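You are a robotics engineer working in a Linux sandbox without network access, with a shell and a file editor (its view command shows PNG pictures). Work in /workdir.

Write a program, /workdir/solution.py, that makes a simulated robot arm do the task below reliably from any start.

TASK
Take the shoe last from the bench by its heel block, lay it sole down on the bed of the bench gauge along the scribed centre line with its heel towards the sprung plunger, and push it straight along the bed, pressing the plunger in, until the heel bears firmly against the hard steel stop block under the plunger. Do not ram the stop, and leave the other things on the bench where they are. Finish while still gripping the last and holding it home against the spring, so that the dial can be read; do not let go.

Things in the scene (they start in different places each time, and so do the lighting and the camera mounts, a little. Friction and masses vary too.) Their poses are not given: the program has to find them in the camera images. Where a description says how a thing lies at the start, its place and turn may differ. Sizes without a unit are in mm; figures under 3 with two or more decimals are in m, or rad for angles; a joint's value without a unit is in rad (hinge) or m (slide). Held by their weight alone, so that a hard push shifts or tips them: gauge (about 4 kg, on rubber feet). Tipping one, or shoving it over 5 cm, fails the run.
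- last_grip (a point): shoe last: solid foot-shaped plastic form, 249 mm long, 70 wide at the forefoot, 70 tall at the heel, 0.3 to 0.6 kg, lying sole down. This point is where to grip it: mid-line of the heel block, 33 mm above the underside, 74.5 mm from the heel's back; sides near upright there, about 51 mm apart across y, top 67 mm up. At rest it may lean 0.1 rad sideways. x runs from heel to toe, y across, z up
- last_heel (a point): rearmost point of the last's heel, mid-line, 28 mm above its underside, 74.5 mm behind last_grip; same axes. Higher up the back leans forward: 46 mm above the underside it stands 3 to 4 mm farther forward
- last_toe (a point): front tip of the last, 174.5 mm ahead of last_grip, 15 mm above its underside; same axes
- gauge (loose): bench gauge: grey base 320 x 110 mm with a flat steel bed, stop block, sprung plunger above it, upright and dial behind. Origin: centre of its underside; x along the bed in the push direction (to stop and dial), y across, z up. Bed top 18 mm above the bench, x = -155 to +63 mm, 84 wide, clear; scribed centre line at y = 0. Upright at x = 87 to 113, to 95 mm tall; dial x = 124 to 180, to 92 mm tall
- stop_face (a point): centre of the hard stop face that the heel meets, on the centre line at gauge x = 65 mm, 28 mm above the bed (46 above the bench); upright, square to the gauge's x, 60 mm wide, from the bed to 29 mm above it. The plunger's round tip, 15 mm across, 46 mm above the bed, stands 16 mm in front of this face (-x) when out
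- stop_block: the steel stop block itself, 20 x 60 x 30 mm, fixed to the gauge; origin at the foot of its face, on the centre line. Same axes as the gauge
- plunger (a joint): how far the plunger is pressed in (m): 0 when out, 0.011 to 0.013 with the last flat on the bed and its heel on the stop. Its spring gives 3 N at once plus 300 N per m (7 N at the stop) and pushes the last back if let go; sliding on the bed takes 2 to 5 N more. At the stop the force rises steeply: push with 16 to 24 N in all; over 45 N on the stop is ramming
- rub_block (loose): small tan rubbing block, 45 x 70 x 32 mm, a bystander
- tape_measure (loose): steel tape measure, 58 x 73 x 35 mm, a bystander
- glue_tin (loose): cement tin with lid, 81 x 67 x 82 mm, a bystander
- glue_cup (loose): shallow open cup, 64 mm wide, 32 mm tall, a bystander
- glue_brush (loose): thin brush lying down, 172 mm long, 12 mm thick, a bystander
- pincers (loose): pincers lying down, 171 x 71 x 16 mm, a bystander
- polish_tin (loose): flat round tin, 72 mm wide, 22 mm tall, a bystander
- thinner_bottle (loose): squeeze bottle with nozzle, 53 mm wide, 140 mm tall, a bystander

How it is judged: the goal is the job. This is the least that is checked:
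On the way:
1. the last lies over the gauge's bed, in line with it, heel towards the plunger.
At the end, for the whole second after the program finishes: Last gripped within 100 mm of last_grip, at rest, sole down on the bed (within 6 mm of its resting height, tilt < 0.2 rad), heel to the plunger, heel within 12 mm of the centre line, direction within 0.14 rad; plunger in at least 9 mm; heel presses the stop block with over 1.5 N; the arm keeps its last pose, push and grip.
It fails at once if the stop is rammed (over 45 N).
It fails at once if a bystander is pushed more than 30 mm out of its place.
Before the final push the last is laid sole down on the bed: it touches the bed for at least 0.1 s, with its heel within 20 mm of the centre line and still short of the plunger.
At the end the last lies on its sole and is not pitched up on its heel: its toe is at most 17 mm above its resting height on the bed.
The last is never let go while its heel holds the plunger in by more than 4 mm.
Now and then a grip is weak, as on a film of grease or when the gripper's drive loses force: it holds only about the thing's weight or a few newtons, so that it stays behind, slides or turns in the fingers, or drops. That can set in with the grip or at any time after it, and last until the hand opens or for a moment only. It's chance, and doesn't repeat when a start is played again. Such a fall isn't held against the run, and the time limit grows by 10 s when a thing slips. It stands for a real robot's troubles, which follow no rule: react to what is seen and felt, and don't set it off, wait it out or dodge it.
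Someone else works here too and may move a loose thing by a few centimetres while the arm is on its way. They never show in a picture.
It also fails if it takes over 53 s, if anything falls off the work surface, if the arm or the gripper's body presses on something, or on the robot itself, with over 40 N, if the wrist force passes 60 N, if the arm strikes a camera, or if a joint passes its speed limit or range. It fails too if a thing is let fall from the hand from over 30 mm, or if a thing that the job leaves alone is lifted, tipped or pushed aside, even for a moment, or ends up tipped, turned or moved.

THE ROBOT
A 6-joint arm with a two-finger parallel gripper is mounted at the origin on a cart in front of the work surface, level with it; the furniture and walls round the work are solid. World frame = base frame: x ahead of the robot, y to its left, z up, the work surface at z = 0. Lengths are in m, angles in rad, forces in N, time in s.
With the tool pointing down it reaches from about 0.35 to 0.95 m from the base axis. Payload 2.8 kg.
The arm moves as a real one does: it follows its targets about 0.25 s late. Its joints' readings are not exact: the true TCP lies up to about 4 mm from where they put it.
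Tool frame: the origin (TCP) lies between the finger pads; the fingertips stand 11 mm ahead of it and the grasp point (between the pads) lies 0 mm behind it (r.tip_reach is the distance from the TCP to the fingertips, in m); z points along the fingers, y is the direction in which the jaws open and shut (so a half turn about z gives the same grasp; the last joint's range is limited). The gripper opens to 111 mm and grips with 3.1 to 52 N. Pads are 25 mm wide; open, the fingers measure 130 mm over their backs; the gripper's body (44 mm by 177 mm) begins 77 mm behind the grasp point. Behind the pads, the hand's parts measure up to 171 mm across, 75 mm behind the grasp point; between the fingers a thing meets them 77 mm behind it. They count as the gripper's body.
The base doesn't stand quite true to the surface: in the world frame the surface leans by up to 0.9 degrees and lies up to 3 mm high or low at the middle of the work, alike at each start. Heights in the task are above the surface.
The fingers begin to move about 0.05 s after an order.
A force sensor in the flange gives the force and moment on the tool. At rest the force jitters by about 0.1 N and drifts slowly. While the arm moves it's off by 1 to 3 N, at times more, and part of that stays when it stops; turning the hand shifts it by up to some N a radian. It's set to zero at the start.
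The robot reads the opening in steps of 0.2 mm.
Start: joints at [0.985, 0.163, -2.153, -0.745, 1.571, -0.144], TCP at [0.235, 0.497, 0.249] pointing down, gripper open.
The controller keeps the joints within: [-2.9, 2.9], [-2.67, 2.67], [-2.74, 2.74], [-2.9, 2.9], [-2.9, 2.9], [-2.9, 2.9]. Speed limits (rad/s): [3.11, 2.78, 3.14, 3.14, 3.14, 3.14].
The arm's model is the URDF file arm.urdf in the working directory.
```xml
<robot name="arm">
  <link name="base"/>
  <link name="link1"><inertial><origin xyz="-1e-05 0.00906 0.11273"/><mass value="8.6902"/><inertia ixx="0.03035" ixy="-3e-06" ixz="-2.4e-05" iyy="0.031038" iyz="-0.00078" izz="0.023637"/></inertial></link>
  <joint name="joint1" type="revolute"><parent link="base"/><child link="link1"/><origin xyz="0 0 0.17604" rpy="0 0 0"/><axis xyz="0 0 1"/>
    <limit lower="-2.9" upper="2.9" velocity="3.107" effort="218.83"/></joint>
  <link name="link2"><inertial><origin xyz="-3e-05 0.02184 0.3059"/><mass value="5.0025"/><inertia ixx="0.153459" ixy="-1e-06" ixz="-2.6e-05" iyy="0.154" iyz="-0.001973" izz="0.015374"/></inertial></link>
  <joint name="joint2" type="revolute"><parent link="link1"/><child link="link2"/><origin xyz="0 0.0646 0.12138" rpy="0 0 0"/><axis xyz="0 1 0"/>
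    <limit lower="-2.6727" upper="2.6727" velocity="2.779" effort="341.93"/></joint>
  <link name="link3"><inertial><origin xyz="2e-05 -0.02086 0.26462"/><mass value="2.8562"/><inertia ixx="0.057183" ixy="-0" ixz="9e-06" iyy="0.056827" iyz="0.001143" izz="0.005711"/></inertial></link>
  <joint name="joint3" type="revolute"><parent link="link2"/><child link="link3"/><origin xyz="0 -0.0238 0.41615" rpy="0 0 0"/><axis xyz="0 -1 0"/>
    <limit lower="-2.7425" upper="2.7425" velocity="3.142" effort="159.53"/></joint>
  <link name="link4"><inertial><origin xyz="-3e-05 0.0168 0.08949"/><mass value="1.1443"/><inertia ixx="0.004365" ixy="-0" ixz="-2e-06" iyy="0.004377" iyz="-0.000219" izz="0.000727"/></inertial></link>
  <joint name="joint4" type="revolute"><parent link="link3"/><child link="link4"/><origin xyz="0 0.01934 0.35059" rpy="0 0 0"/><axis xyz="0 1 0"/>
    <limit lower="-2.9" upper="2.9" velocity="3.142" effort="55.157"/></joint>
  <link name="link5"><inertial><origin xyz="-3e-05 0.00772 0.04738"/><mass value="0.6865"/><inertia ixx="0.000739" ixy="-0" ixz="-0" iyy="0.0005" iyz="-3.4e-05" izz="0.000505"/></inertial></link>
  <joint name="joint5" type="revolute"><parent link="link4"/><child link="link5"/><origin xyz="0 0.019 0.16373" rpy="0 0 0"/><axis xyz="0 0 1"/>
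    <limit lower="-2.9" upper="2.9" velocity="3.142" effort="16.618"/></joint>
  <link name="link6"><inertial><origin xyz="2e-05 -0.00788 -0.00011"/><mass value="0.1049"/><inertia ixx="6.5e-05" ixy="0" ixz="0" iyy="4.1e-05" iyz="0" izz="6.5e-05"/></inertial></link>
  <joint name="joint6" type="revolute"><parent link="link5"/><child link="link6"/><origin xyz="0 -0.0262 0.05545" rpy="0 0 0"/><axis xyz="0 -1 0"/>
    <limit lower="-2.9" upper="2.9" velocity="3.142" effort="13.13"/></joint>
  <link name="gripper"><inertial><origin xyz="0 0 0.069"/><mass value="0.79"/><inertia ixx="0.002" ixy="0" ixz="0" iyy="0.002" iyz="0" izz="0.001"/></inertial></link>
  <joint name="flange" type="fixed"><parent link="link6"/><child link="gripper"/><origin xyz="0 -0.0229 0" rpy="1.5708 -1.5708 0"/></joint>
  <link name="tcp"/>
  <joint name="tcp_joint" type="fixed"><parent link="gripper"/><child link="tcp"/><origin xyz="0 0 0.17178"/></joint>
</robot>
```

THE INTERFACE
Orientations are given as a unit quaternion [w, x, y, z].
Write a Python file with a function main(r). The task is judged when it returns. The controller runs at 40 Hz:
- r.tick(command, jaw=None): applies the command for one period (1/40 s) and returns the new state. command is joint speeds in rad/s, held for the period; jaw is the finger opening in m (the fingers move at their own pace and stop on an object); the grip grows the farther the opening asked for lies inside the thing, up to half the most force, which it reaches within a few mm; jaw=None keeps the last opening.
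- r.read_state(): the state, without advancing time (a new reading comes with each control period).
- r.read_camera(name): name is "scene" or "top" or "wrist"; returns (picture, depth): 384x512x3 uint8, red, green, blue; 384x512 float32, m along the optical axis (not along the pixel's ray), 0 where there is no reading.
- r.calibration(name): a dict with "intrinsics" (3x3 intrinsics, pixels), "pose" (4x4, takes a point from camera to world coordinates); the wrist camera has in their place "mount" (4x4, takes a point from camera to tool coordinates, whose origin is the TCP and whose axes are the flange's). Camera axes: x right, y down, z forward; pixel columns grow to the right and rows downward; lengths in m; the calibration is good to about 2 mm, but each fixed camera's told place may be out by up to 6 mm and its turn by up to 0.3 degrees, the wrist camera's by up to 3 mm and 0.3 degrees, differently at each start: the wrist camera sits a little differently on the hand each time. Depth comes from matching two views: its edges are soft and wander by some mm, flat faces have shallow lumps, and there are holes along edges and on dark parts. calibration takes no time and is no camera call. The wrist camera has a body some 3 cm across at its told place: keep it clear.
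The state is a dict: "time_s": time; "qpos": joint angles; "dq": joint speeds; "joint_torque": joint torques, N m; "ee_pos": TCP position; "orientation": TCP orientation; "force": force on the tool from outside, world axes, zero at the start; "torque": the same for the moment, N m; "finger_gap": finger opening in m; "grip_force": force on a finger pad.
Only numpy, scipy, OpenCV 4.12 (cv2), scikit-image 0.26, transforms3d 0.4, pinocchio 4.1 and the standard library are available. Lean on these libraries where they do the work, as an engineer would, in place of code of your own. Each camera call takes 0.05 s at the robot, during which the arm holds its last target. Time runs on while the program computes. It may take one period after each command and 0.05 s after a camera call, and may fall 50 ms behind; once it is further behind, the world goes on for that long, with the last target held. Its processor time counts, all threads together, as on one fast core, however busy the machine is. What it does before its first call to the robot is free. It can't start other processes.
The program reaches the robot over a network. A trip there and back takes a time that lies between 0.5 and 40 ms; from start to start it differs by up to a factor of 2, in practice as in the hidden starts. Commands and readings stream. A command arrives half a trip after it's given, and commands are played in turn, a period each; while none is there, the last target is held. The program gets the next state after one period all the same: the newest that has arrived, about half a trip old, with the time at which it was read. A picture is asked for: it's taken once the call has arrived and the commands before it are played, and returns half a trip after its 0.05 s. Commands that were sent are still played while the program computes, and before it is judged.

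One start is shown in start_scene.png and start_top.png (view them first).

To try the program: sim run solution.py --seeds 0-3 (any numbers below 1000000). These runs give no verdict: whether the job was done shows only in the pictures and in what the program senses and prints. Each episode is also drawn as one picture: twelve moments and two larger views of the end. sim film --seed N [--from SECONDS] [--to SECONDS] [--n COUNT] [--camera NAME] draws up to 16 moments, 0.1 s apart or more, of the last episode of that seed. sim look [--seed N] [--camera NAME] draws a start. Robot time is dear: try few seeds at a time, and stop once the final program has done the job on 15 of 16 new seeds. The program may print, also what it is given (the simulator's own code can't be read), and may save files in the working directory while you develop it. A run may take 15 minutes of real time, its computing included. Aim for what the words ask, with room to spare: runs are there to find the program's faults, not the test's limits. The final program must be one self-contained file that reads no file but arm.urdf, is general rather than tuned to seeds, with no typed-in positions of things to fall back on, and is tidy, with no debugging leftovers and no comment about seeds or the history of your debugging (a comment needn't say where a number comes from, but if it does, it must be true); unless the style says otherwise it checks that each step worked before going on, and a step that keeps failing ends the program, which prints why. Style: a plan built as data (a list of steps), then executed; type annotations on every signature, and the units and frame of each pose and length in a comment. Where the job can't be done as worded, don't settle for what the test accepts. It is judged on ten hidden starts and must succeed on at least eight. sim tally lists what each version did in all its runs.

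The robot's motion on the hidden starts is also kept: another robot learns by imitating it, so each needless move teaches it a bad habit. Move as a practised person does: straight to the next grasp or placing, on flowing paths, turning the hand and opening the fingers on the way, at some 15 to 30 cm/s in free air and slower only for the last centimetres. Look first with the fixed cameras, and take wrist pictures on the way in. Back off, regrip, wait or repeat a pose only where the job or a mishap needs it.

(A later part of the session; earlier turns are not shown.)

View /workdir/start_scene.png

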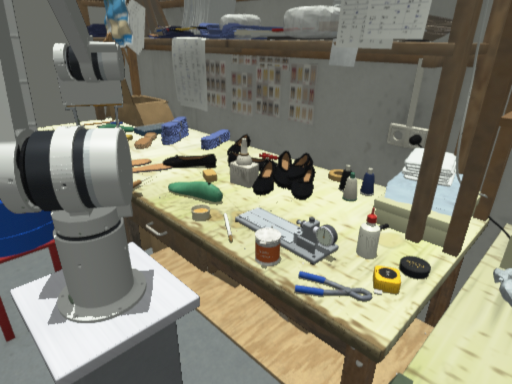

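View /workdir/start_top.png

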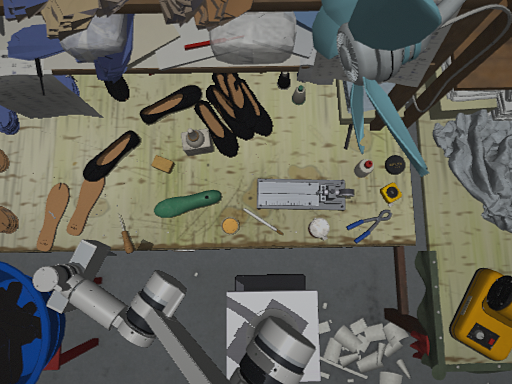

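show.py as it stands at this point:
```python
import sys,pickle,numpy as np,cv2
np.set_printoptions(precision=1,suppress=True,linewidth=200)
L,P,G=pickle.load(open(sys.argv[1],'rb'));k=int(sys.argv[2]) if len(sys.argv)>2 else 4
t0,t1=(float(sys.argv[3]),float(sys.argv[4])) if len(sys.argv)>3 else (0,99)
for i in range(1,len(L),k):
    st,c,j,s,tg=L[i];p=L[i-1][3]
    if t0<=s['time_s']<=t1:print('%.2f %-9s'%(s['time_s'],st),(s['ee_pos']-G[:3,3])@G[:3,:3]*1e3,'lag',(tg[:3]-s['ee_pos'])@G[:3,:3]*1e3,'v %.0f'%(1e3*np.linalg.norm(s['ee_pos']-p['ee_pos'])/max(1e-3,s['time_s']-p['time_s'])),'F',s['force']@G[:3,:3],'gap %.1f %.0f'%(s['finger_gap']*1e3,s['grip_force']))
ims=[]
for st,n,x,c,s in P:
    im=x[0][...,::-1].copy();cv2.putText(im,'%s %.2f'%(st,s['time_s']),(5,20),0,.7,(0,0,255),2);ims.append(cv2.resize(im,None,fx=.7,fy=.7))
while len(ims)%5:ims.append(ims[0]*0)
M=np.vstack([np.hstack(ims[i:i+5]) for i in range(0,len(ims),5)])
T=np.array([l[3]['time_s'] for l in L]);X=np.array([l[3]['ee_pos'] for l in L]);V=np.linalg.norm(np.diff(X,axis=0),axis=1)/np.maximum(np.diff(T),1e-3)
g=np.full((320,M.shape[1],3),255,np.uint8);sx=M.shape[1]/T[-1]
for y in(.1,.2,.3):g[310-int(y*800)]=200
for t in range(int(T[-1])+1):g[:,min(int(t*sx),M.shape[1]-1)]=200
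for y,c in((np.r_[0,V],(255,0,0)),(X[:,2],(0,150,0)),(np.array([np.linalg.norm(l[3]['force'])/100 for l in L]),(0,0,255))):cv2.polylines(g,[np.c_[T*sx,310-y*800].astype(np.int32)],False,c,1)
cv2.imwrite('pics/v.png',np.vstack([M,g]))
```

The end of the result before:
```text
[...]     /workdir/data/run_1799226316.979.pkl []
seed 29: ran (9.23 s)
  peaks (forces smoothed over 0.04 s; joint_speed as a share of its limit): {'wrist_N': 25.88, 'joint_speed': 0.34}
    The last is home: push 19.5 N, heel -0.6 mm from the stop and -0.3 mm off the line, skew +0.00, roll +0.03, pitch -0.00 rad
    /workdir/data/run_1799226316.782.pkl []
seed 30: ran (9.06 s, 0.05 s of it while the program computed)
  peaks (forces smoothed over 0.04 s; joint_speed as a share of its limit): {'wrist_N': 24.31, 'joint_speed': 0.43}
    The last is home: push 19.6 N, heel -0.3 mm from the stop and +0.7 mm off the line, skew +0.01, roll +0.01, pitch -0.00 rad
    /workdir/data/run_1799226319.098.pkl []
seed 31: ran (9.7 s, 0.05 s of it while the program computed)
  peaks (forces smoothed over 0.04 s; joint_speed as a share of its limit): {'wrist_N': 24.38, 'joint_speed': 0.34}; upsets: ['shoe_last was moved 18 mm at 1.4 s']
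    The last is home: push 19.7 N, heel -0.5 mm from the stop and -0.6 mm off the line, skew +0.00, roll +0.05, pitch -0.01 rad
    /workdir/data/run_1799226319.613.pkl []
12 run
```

```bash
cd /workdir; grep -A16 -E '^seed (20|23):' out.txt; python show.py data/run_1799226268.237.pkl 5 3 8; cp pics/v.png pics/v2.png; python show.py data/run_1799226266.950.pkl 4 1 10
```

View /workdir/pics/v.png

View /workdir/pics/v2.png

```text
seed 20: ran (11.22 s, 0.05 s of it while the program computed)
  peaks (forces smoothed over 0.04 s; joint_speed as a share of its limit): {'wrist_N': 37.0, 'joint_speed': 0.42}; upsets: ['shoe_last was moved 26 mm at 1.1 s']
  printed:
       0.07 survey last 417.3 233.2 34.5 | -0.200 0.047 1.362   inhand -160.0 -277.6 -214.5 | -0.201 0.046 0.232
       0.07 survey GAUGE 504.1 -36.4 1.1 | -0.006 -0.001 -1.258
       1.57 approach last 394.7 251.2 36.9 | -0.112 0.002 1.290   inhand -70.1 -57.1 -131.7 | -0.107 0.009 0.007
       1.95 approach last 395.6 250.4 35.7 | -0.106 0.005 1.290   inhand -25.5 2.6 -96.2 | -0.087 0.014 -0.038
       2.85 grip GAUGE 503.1 -36.1 1.4 | -0.006 -0.003 -1.271
       2.92 grip last 394.6 252.7 36.3 | -0.116 0.006 1.291   inhand -8.1 2.8 5.0 | -0.015 -0.002 0.007
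       3.93 carry last 406.8 240.6 79.8 | -0.091 0.020 1.355   inhand -12.5 0.2 6.2 | 0.022 0.021 0.012
       4.76 carry last 472.8 52.2 80.1 | 0.013 0.013 1.804   inhand -11.5 0.2 6.1 | 0.023 0.024 0.012
       4.76 carry GAUGE 506.8 -32.1 3.6 | -0.007 -0.005 -1.239
       5.17 line_up last 486.9 20.4 78.2 | 0.014 0.007 1.899   inhand -11.1 -0.0 6.0 | 0.011 0.022 0.018
       5.17 line_up GAUGE 505.2 -31.4 2.8 | -0.010 -0.005 -1.245
       9.87 confirm last 504.9 -22.3 54.0 | 0.003 -0.002 1.896   inhand -11.6 0.1 6.2 | 0.005 0.017 0.017
       9.87 confirm GAUGE 505.8 -31.2 3.0 | -0.008 -0.005 -1.246
    The last is home: push 19.1 N, heel +1.0 mm from the stop and +1.6 mm off the line, skew +0.00, roll -0.00, pitch -0.01 rad
--
seed 23: ran (11.44 s, 0.05 s of it while the program computed)
  peaks (forces smoothed over 0.04 s; joint_speed as a share of its limit): {'wrist_N': 24.67, 'joint_speed': 0.25}; upsets: ['shoe_last was moved 27 mm at 1.0 s']
  printed:
       0.06 survey last 452.5 297.9 32.5 | -0.227 0.024 1.285   inhand -86.4 -281.7 -216.3 | -0.227 0.022 0.156
       0.06 survey GAUGE 623.7 -76.4 -0.0 | -0.006 0.000 -1.574
       1.46 approach last 468.2 316.3 39.7 | -0.119 0.005 1.242   inhand -29.0 -103.6 -127.3 | -0.117 0.008 0.011
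       1.77 approach last 468.1 316.9 38.0 | -0.108 0.004 1.236   inhand -4.1 -44.3 -92.7 | -0.104 0.002 -0.025
       2.65 grip GAUGE 622.7 -80.5 -0.2 | -0.005 0.001 -1.588
       2.72 grip last 468.3 318.8 37.6 | -0.106 0.006 1.234   inhand -7.4 1.9 5.3 | -0.004 -0.003 0.003
       4.42 carry last 501.9 256.7 164.0 | -0.092 0.019 1.313   inhand -12.2 0.3 5.2 | 0.006 0.021 0.004
       5.43 carry last 606.4 16.2 172.1 | -0.018 0.008 1.542   inhand -12.0 0.1 5.2 | -0.002 0.022 0.008
       5.43 carry GAUGE None
       6.61 line_up last 623.7 -24.8 75.1 | 0.008 0.000 1.565   inhand -12.8 0.2 5.4 | 0.004 0.022 0.005
       6.61 line_up GAUGE 621.8 -69.8 4.5 | -0.003 -0.006 -1.567
       7.05 line_up last 620.2 -22.8 60.7 | -0.014 -0.002 1.573   inhand -12.3 -0.0 5.2 | -0.019 0.020 0.013
       7.05 line_up GAUGE 621.6 -69.3 4.7 | -0.003 -0.005 -1.571
       10.10 confirm last 619.5 -58.7 55.0 | -0.023 -0.006 1.574   inhand -11.7 -0.0 5.3 | -0.017 0.014 0.013
3.07 carry     [-399.5 -146.5   30.2] lag [ 0.1 -0.2  0.6] v 3 F [ 1.5 -2.6  6.6] gap 51.1 26
3.19 carry     [-399.7 -146.3   30.2] lag [ 0.3 -0.4  6.1] v 1 F [ 1.1 -3.1  5.8] gap 51.1 26
3.32 carry     [-399.7 -146.3   30.4] lag [ 0.4 -0.4 17. ] v 7 F [-1.5 -1.  -0.4] gap 51.1 26
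3.44 carry     [-399.4 -146.8   33.9] lag [ 0.2  0.  29.2] v 65 F [-0.6 -0.5 -7. ] gap 51.1 26
3.57 carry     [-400.8 -144.2   48.2] lag [ 2.1 -2.5 33.5] v 134 F [-0.7 -0.5 -5.5] gap 51.1 26
3.69 carry     [-401.  -143.6   65.3] lag [ 8.1 -0.7 36.3] v 139 F [-1.  -1.2 -5.4] gap 51.1 26
3.82 carry     [-400.8 -143.8   83.4] lag [19.9  4.5 37.4] v 150 F [-0.6 -0.7 -4.9] gap 51.1 26
3.94 carry     [-396.9 -142.5  102.9] lag [33.7 10.9 34.5] v 170 F [-1.1 -1.4 -5.2] gap 51.1 26
4.07 carry     [-385.9 -137.6  122. ] lag [45.6 15.7 27.8] v 191 F [-0.6 -0.7 -4.4] gap 51.1 26
4.19 carry     [-368.9 -129.9  138.9] lag [55.7 19.7 18. ] v 209 F [-2.3 -0.4 -4.5] gap 51.1 26
4.32 carry     [-346.7 -120.   151.7] lag [63.9 22.8  6.4] v 228 F [-1.  -0.9 -4.3] gap 51.1 26
4.52 carry     [-302.4 -101.4  160.6] lag [72.  26.8 -2.7] v 247 F [-0.3  0.6 -4.5] gap 51.1 26
4.64 carry     [-273.1  -92.1  158.9] lag [76.1 31.8 -1.1] v 275 F [-2.2 -1.4 -6. ] gap 51.1 26
4.77 carry     [-239.3  -78.   158.6] lag [74.6 31.6 -1. ] v 299 F [-1.3 -0.1 -4.3] gap 51.1 26
4.89 carry     [-205.9  -62.6  161.2] lag [71.2 29.  -3.8] v 292 F [-1.2 -1.7 -4.7] gap 51.1 26
5.02 carry     [-173.8  -47.9  163.7] lag [65.4 25.6 -6.4] v 274 F [-2.7  0.6 -3.5] gap 51.1 26
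5.14 carry     [-144.   -35.1  163.6] lag [57.2 22.1 -6.4] v 248 F [-1.9 -1.  -4.6] gap 51.1 26
5.27 carry     [-117.7  -23.9  163.1] lag [47.  17.8 -6. ] v 215 F [-1.2 -0.3 -4.8] gap 51.1 26
5.46 carry     [-86.3 -10.6 163. ] lag [28.1  9.9 -6.4] v 160 F [-1.5 -0.2 -5.9] gap 51.1 26
5.58 carry     [-72.7  -4.8 162.5] lag [ 16.1   4.6 -12.6] v 100 F [-2.3 -0.7 -5.7] gap 51.1 26
5.71 carry     [-63.5  -1.4 158.8] lag [  6.8   1.2 -19.9] v 76 F [-2.1 -1.  -4.2] gap 51.1 26
5.83 carry     [-59.6  -2.1 148.9] lag [  2.8   1.9 -24.8] v 81 F [-1.9 -1.5 -5.9] gap 51.1 26
5.96 carry     [-57.6   1.3 139.9] lag [  0.7  -1.4 -32.7] v 87 F [-2.  -1.4 -4.3] gap 51.1 26
6.08 carry     [-56.7   3.7 127.1] lag [ -0.3  -3.8 -37.3] v 123 F [-1.8 -0.8 -4.2] gap 51.1 26
6.21 carry     [-56.7   3.4 110.2] lag [ -0.4  -3.5 -36.3] v 138 F [-1.7 -0.3 -4.6] gap 51.1 26
6.33 carry     [-56.8   3.4  93.1] lag [ -0.4  -3.4 -32. ] v 135 F [-1.8 -0.4 -6.1] gap 51.1 26
6.46 carry     [-56.9   3.2  77.2] lag [ -0.4  -3.1 -24.4] v 120 F [-1.3 -0.3 -5.6] gap 51.1 26
6.66 line_up   [-57.1   1.3  58. ] lag [-2.1 -1.8 -7.2] v 69 F [-2.2 -1.6 -4.9] gap 51.1 26
6.78 line_up   [-57.2   0.7  52.8] lag [-6.7 -2.6  0.4] v 24 F [-1.1 -1.2 -5.6] gap 51.1 26
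6.91 line_up   [-57.3  -0.1  52.2] lag [-7.6 -2.2  1.6] v 11 F [-1.6 -0.9 -5.1] gap 51.1 26
7.10 lay_down  [-61.1  -2.4  51.1] lag [-3.1  0.1  2.3] v 25 F [-1.3 -0.9 -4.9] gap 51.1 26
7.22 lay_down  [-63.3  -2.6  51.5] lag [ 1.1  0.2 -2.3] v 15 F [-2.1 -0.7 -5.5] gap 51.1 26
7.35 lay_down  [-63.3  -1.6  52.8] lag [ 3.  -0.8 -7.7] v 15 F [-1.2 -1.  -5.4] gap 51.1 26
7.47 lay_down  [-62.9  -0.   54.1] lag [ 4.5 -2.4 -9.9] v 10 F [-1.8 -0.5 -4.9] gap 51.1 26
7.60 lay_down  [-62.9  -0.7  50.1] lag [ 6.3 -1.7 -6.4] v 46 F [-1.7 -0.4 -5.4] gap 51.1 26
7.72 lay_down  [-62.3  -1.8  46. ] lag [ 7.6 -0.6 -2.8] v 21 F [-4.4 -2.3  5.1] gap 51.1 26
7.85 push_home [-59.3  -1.2  45.9] lag [ 7.9 -1.3 -2.7] v 24 F [-5.1 -1.4  7.5] gap 51.1 26
7.97 push_home [-56.7  -1.1  45.8] lag [10.8 -1.4 -2.7] v 21 F [-5.8 -1.1  8.6] gap 51.1 26
1.07 approach  [-498.9  -59.9  215.1] lag [ 64.4  19.3 -31.6] v 240 F [-0.5  0.1  1. ] gap 89.9 0
1.17 approach  [-476.2  -51.9  206.1] lag [ 66.3  19.4 -33.8] v 265 F [-1.  -0.4  0.6] gap 89.9 0
1.27 approach  [-452.3  -43.9  195.3] lag [ 66.2  19.2 -34.2] v 278 F [-1.9 -1.9 -0.4] gap 89.9 0
1.37 approach  [-428.   -35.7  184.2] lag [ 64.3  18.3 -33.9] v 279 F [0.5 0.2 0.6] gap 89.9 0
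1.47 approach  [-404.   -27.7  173.1] lag [ 60.6  17.  -33.1] v 274 F [-0.3 -0.1  1.4] gap 89.9 0
1.64 approach  [-364.4  -14.7  154. ] lag [ 47.7  12.2 -29.7] v 253 F [ 1.3 -0.5 -0.9] gap 89.9 0
1.74 approach  [-346.1   -9.2  144.2] lag [ 37.2   8.2 -27. ] v 197 F [-0.2 -0.9  0.1] gap 89.9 0
1.84 approach  [-330.3   -3.8  136. ] lag [ 24.1   2.2 -24.4] v 182 F [-0.7 -0.5 -0. ] gap 89.9 0
2.02 descend   [-312.1   -0.1  121.1] lag [  2.1  -5.  -21.6] v 93 F [ 0.  -0.1  0.9] gap 89.9 0
2.12 descend   [-308.7   -0.7  115. ] lag [ -3.7  -5.7 -28.9] v 54 F [-0.1 -1.1 -0. ] gap 89.9 0
2.23 descend   [-306.3   -0.1  109.5] lag [ -6.4  -6.4 -39.6] v 75 F [ 0.1 -0.4  1.2] gap 89.9 0
2.33 descend   [-307.2   -0.9   98.8] lag [ -5.6  -5.5 -45.6] v 126 F [ 0.4 -0.8  0.5] gap 89.9 0
2.42 descend   [-308.3   -1.6   84.4] lag [ -4.6  -4.7 -45.6] v 153 F [-1.  -0.6  0.3] gap 89.9 0
2.52 descend   [-308.6   -3.2   67.9] lag [ -4.3  -2.9 -38.3] v 172 F [-1.  -0.8 -0.3] gap 89.9 0
2.62 descend   [-308.4   -6.7   51.2] lag [ -4.6   0.6 -24. ] v 165 F [-0.5 -1.  -0.1] gap 89.9 0
2.73 descend   [-308.3   -8.6   38.4] lag [ -4.7   2.4 -11.1] v 108 F [-0.1 -0.7  0.4] gap 89.9 0
2.98 grip      [-310.8   -6.1   30. ] lag [-2.2 -0.  -2.7] v 21 F [-0.1 -0.7  0.5] gap 76.6 0
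3.08 grip      [-312.    -5.4   29.9] lag [-1.  -0.8 -2.6] v 11 F [ 0.1 -0.7  0.8] gap 64.6 0
3.17 grip      [-312.6   -5.5   29.2] lag [-0.3 -0.7 -1.9] v 11 F [-0.5 -1.4  0.9] gap 52.3 0
3.27 carry     [-312.7   -5.5   29. ] lag [ 0.  -0.1  1.5] v 2 F [ 1.4 -3.6  8.6] gap 51.3 26
3.38 carry     [-312.7   -5.5   28.9] lag [ 0.1 -0.1 11.9] v 0 F [ 1.5 -3.6  9.6] gap 51.3 26
3.48 carry     [-312.7   -5.5   29.3] lag [ 2.1 -0.3 27. ] v 8 F [-1.1  0.3 -1.9] gap 51.3 26
3.58 carry     [-312.7   -5.8   32.6] lag [10.4 -0.  36.7] v 72 F [ 0.7 -1.2 -7.3] gap 51.3 26
3.67 carry     [-312.9   -3.2   45.6] lag [25.1 -2.6 27.9] v 150 F [-1.3 -0.5 -6.3] gap 51.3 26
3.77 carry     [-309.4   -1.9   60.4] lag [41.4 -3.9 13. ] v 153 F [-1.5 -0.5 -4.2] gap 51.3 26
3.96 carry     [-286.3   -0.3   74. ] lag [55.6 -5.3 -0.8] v 157 F [-1.  -0.4 -5. ] gap 51.3 26
4.06 carry     [-267.2   -0.7   74.3] lag [72.1 -4.8 -1.2] v 178 F [-0.2  0.4 -5.5] gap 51.3 26
4.16 carry     [-247.2   -1.    73.6] lag [81.4 -4.4 -0.7] v 237 F [-1.  -1.9 -6.9] gap 51.3 26
4.26 carry     [-219.4   -0.5   73.3] lag [81.7 -4.7 -0.5] v 292 F [ 0.2 -1.3 -5.9] gap 51.3 26
4.36 carry     [-190.1   -1.8   72.6] lag [77.8 -3.2  0.1] v 291 F [-1.  -0.6 -5.9] gap 51.3 26
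4.46 carry     [-162.    -4.4   71.2] lag [71.1 -0.5  1.3] v 277 F [ 0.3 -1.4 -6.2] gap 51.3 26
4.56 carry     [-135.3   -4.    71.3] lag [60.5 -0.9  1.1] v 259 F [-1.3 -0.3 -4.2] gap 51.3 26
4.66 carry     [-111.6   -3.6   71.5] lag [47.  -1.2  0.9] v 222 F [ 1.1 -1.5 -6.2] gap 51.3 26
4.83 carry     [-81.4  -3.7  71.6] lag [19.4 -0.1 -2.6] v 132 F [ 1.1 -2.4 -4.9] gap 51.3 26
4.93 carry     [-72.1  -3.6  71.6] lag [ 9.   1.3 -8.5] v 70 F [ 1.1 -2.8 -5. ] gap 51.3 26
5.03 carry     [-67.4  -2.2  72.1] lag [  3.8   0.3 -14.9] v 45 F [ 0.7 -2.5 -4.6] gap 51.3 26
5.22 lay_down  [-65.   -2.   63.2] lag [  2.1  -0.  -11.2] v 67 F [ 0.9 -2.9 -4.1] gap 51.3 26
5.32 lay_down  [-64.9  -2.6  56.7] lag [ 3.   0.2 -9.1] v 57 F [ 1.3 -2.8 -5.5] gap 51.3 26
5.42 lay_down  [-63.9  -2.4  53.2] lag [ 3.4 -0.3 -9.1] v 29 F [ 0.4 -3.3 -5.5] gap 51.3 26
5.52 lay_down  [-62.6  -1.8  50.6] lag [ 3.5 -1.  -7.3] v 33 F [ 0.5 -2.6 -4.8] gap 51.3 26
5.62 lay_down  [-61.5  -2.   47. ] lag [ 3.8 -0.7 -4.2] v 37 F [ 0.3 -2.9 -5.2] gap 51.3 26
5.72 push_home [-59.9  -1.4  45.4] lag [ 4.  -1.4 -2.9] v 26 F [-2.6 -4.2  9.5] gap 51.3 26
5.82 push_home [-58.2  -0.5  45.4] lag [ 5.5 -2.3 -2.8] v 17 F [-3.2 -4.  11.5] gap 51.3 26
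5.92 push_home [-56.4  -0.1  45.4] lag [ 8.3 -2.7 -2.8] v 20 F [-3.3 -3.3 12.6] gap 51.3 26
6.02 push_home [-53.8   0.2  45.4] lag [10.7 -3.  -2.8] v 31 F [-2.3 -3.3  7.4] gap 51.3 26
6.12 push_home [-49.9   0.3  45.6] lag [11.8 -3.1 -3. ] v 43 F [-1.5 -2.4  0.1] gap 51.3 26
6.22 push_home [-45.4   0.2  45.4] lag [12.3 -3.1 -2.8] v 46 F [-2.3 -2.4  8.9] gap 51.3 26
6.32 push_home [-40.5   0.3  45.3] lag [12.  -3.2 -2.8] v 49 F [-2.7 -2.8  8.5] gap 51.3 26
6.42 push_home [-35.7   0.2  45.3] lag [ 9.9 -3.2 -2.8] v 49 F [-2.8 -2.5  8.5] gap 51.3 26
6.52 push_home [-31.4   0.1  45.2] lag [ 7.4 -3.  -2.7] v 38 F [-6.8 -2.7 10.7] gap 51.3 26
6.62 push_home [-28.    0.1  45.2] lag [ 5.3 -3.  -2.6] v 30 F [-7.9 -3.2 10.9] gap 51.3 26
6.72 push_home [-25.5   0.1  45.1] lag [ 3.6 -3.  -2.6] v 21 F [-9.  -3.  11.3] gap 51.3 26
6.82 push_home [-23.8   0.1  45.1] lag [ 2.4 -3.  -2.6] v 15 F [-9.7 -2.8 11.5] gap 51.3 26
6.92 push_home [-22.6   0.   45.1] lag [ 1.8 -2.9 -2.6] v 10 F [-9.6 -2.9 11.4] gap 51.3 26
7.02 push_home [-21.9   0.   45.1] lag [ 1.6 -2.9 -2.6] v 7 F [-10.3  -3.1  12.1] gap 51.3 26
7.12 push_home [-21.4   0.   45. ] lag [ 1.7 -2.9 -2.5] v 2 F [-13.7  -3.3  14.4] gap 51.3 26
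7.22 push_home [-21.4   0.1  45. ] lag [ 1.6 -2.9 -2.5] v 1 F [-16.4  -5.1  17.7] gap 51.3 26
7.32 push_home [-21.3   0.1  45. ] lag [ 1.6 -2.8 -2.3] v 1 F [-18.4  -6.3  19.4] gap 51.3 26
7.42 push_home [-21.2   0.1  44.9] lag [ 1.8 -2.5 -2.2] v 1 F [-19.4  -6.7  20.9] gap 51.3 26
7.52 push_home [-21.2   0.1  44.9] lag [ 1.9 -2.1 -2. ] v 1 F [-20.1  -7.8  21.8] gap 51.3 26
7.62 push_home [-21.2   0.2  44.9] lag [ 2.  -1.7 -1.8] v 1 F [-20.8  -9.   22.4] gap 51.3 26
7.72 push_home [-21.2   0.2  44.9] lag [ 2.1 -1.2 -1.5] v 1 F [-22.  -11.1  23.6] gap 51.3 26
7.82 push_home [-21.1   0.3  44.9] lag [ 2.1 -0.7 -1.2] v 1 F [-22.8 -12.3  24.1] gap 51.3 26
7.92 push_home [-21.1   0.4  44.9] lag [ 2.1 -0.3 -1. ] v 1 F [-24.  -13.6  24.2] gap 51.3 26
8.02 push_home [-21.    0.5  44.9] lag [ 2.   0.2 -0.7] v 1 F [-25.4 -14.8  24. ] gap 51.3 26
8.12 push_home [-21.    0.6  44.9] lag [ 1.9  0.6 -0.4] v 2 F [-25.6 -15.5  22.5] gap 51.3 26
8.22 push_home [-20.6   1.1  45.1] lag [ 1.7  0.5 -0.5] v 7 F [-18.5 -11.4   9.6] gap 51.3 26
8.32 push_home [-20.5   1.4  45.1] lag [ 2.   0.2 -0.5] v 3 F [-19.5 -11.7   9.7] gap 51.3 26
8.42 push_home [-20.5   1.5  45.1] lag [ 1.6  0.1 -0.5] v 2 F [-20.7 -11.5   9.2] gap 51.3 26
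8.52 push_home [-20.3   1.7  45.2] lag [ 1.2 -0.2 -0.6] v 4 F [-16.7  -9.4   3. ] gap 51.3 26
8.62 push_home [-20.2   1.8  45.3] lag [ 1.8 -0.3 -0.6] v 0 F [-15.9  -8.5   1.4] gap 51.3 26
8.72 push_home [-20.2   1.8  45.3] lag [ 1.8 -0.4 -0.7] v 0 F [-16.3  -8.5   1.5] gap 51.3 26
8.82 push_home [-20.2   1.9  45.3] lag [ 1.7 -0.5 -0.8] v 1 F [-16.   -8.5   1.4] gap 51.3 26
8.92 push_home [-20.2   1.8  45.2] lag [ 2.  -0.6 -0.8] v 0 F [-16.   -8.7   1.3] gap 51.3 26
9.02 push_home [-20.2   1.9  45.3] lag [ 2.2 -0.7 -0.8] v 0 F [-15.9  -8.5   1.3] gap 51.3 26
9.12 push_home [-20.2   1.8  45.2] lag [ 2.2 -0.8 -0.8] v 1 F [-15.1  -6.8   4. ] gap 51.3 26
9.22 push_home [-20.2   1.8  45.2] lag [ 2.5 -0.8 -0.8] v 0 F [-15.3  -7.    4. ] gap 51.3 26
9.32 push_home [-20.2   1.8  45.2] lag [ 2.8 -0.8 -0.8] v 0 F [-15.2  -6.9   3.7] gap 51.3 26
9.42 push_home [-20.2   1.9  45.2] lag [ 2.9 -0.8 -0.8] v 3 F [-16.9  -9.3   4. ] gap 51.3 26
9.52 push_home [-20.2   2.   45.2] lag [ 2.9 -0.9 -0.8] v 1 F [-18.5  -9.6   7.1] gap 51.3 26
9.62 push_home [-20.1   2.   45.2] lag [ 2.9 -0.9 -0.8] v 0 F [-18.4  -9.9   7.5] gap 51.3 26
9.72 push_home [-20.1   2.   45.1] lag [ 2.9 -0.9 -0.8] v 0 F [-18.7  -9.9   7.7] gap 51.3 26
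9.89 confirm   [-20.1   2.   45.1] lag [ 3.  -1.  -0.8] v 0 F [-18.7 -10.1   7.7] gap 51.3 26
```

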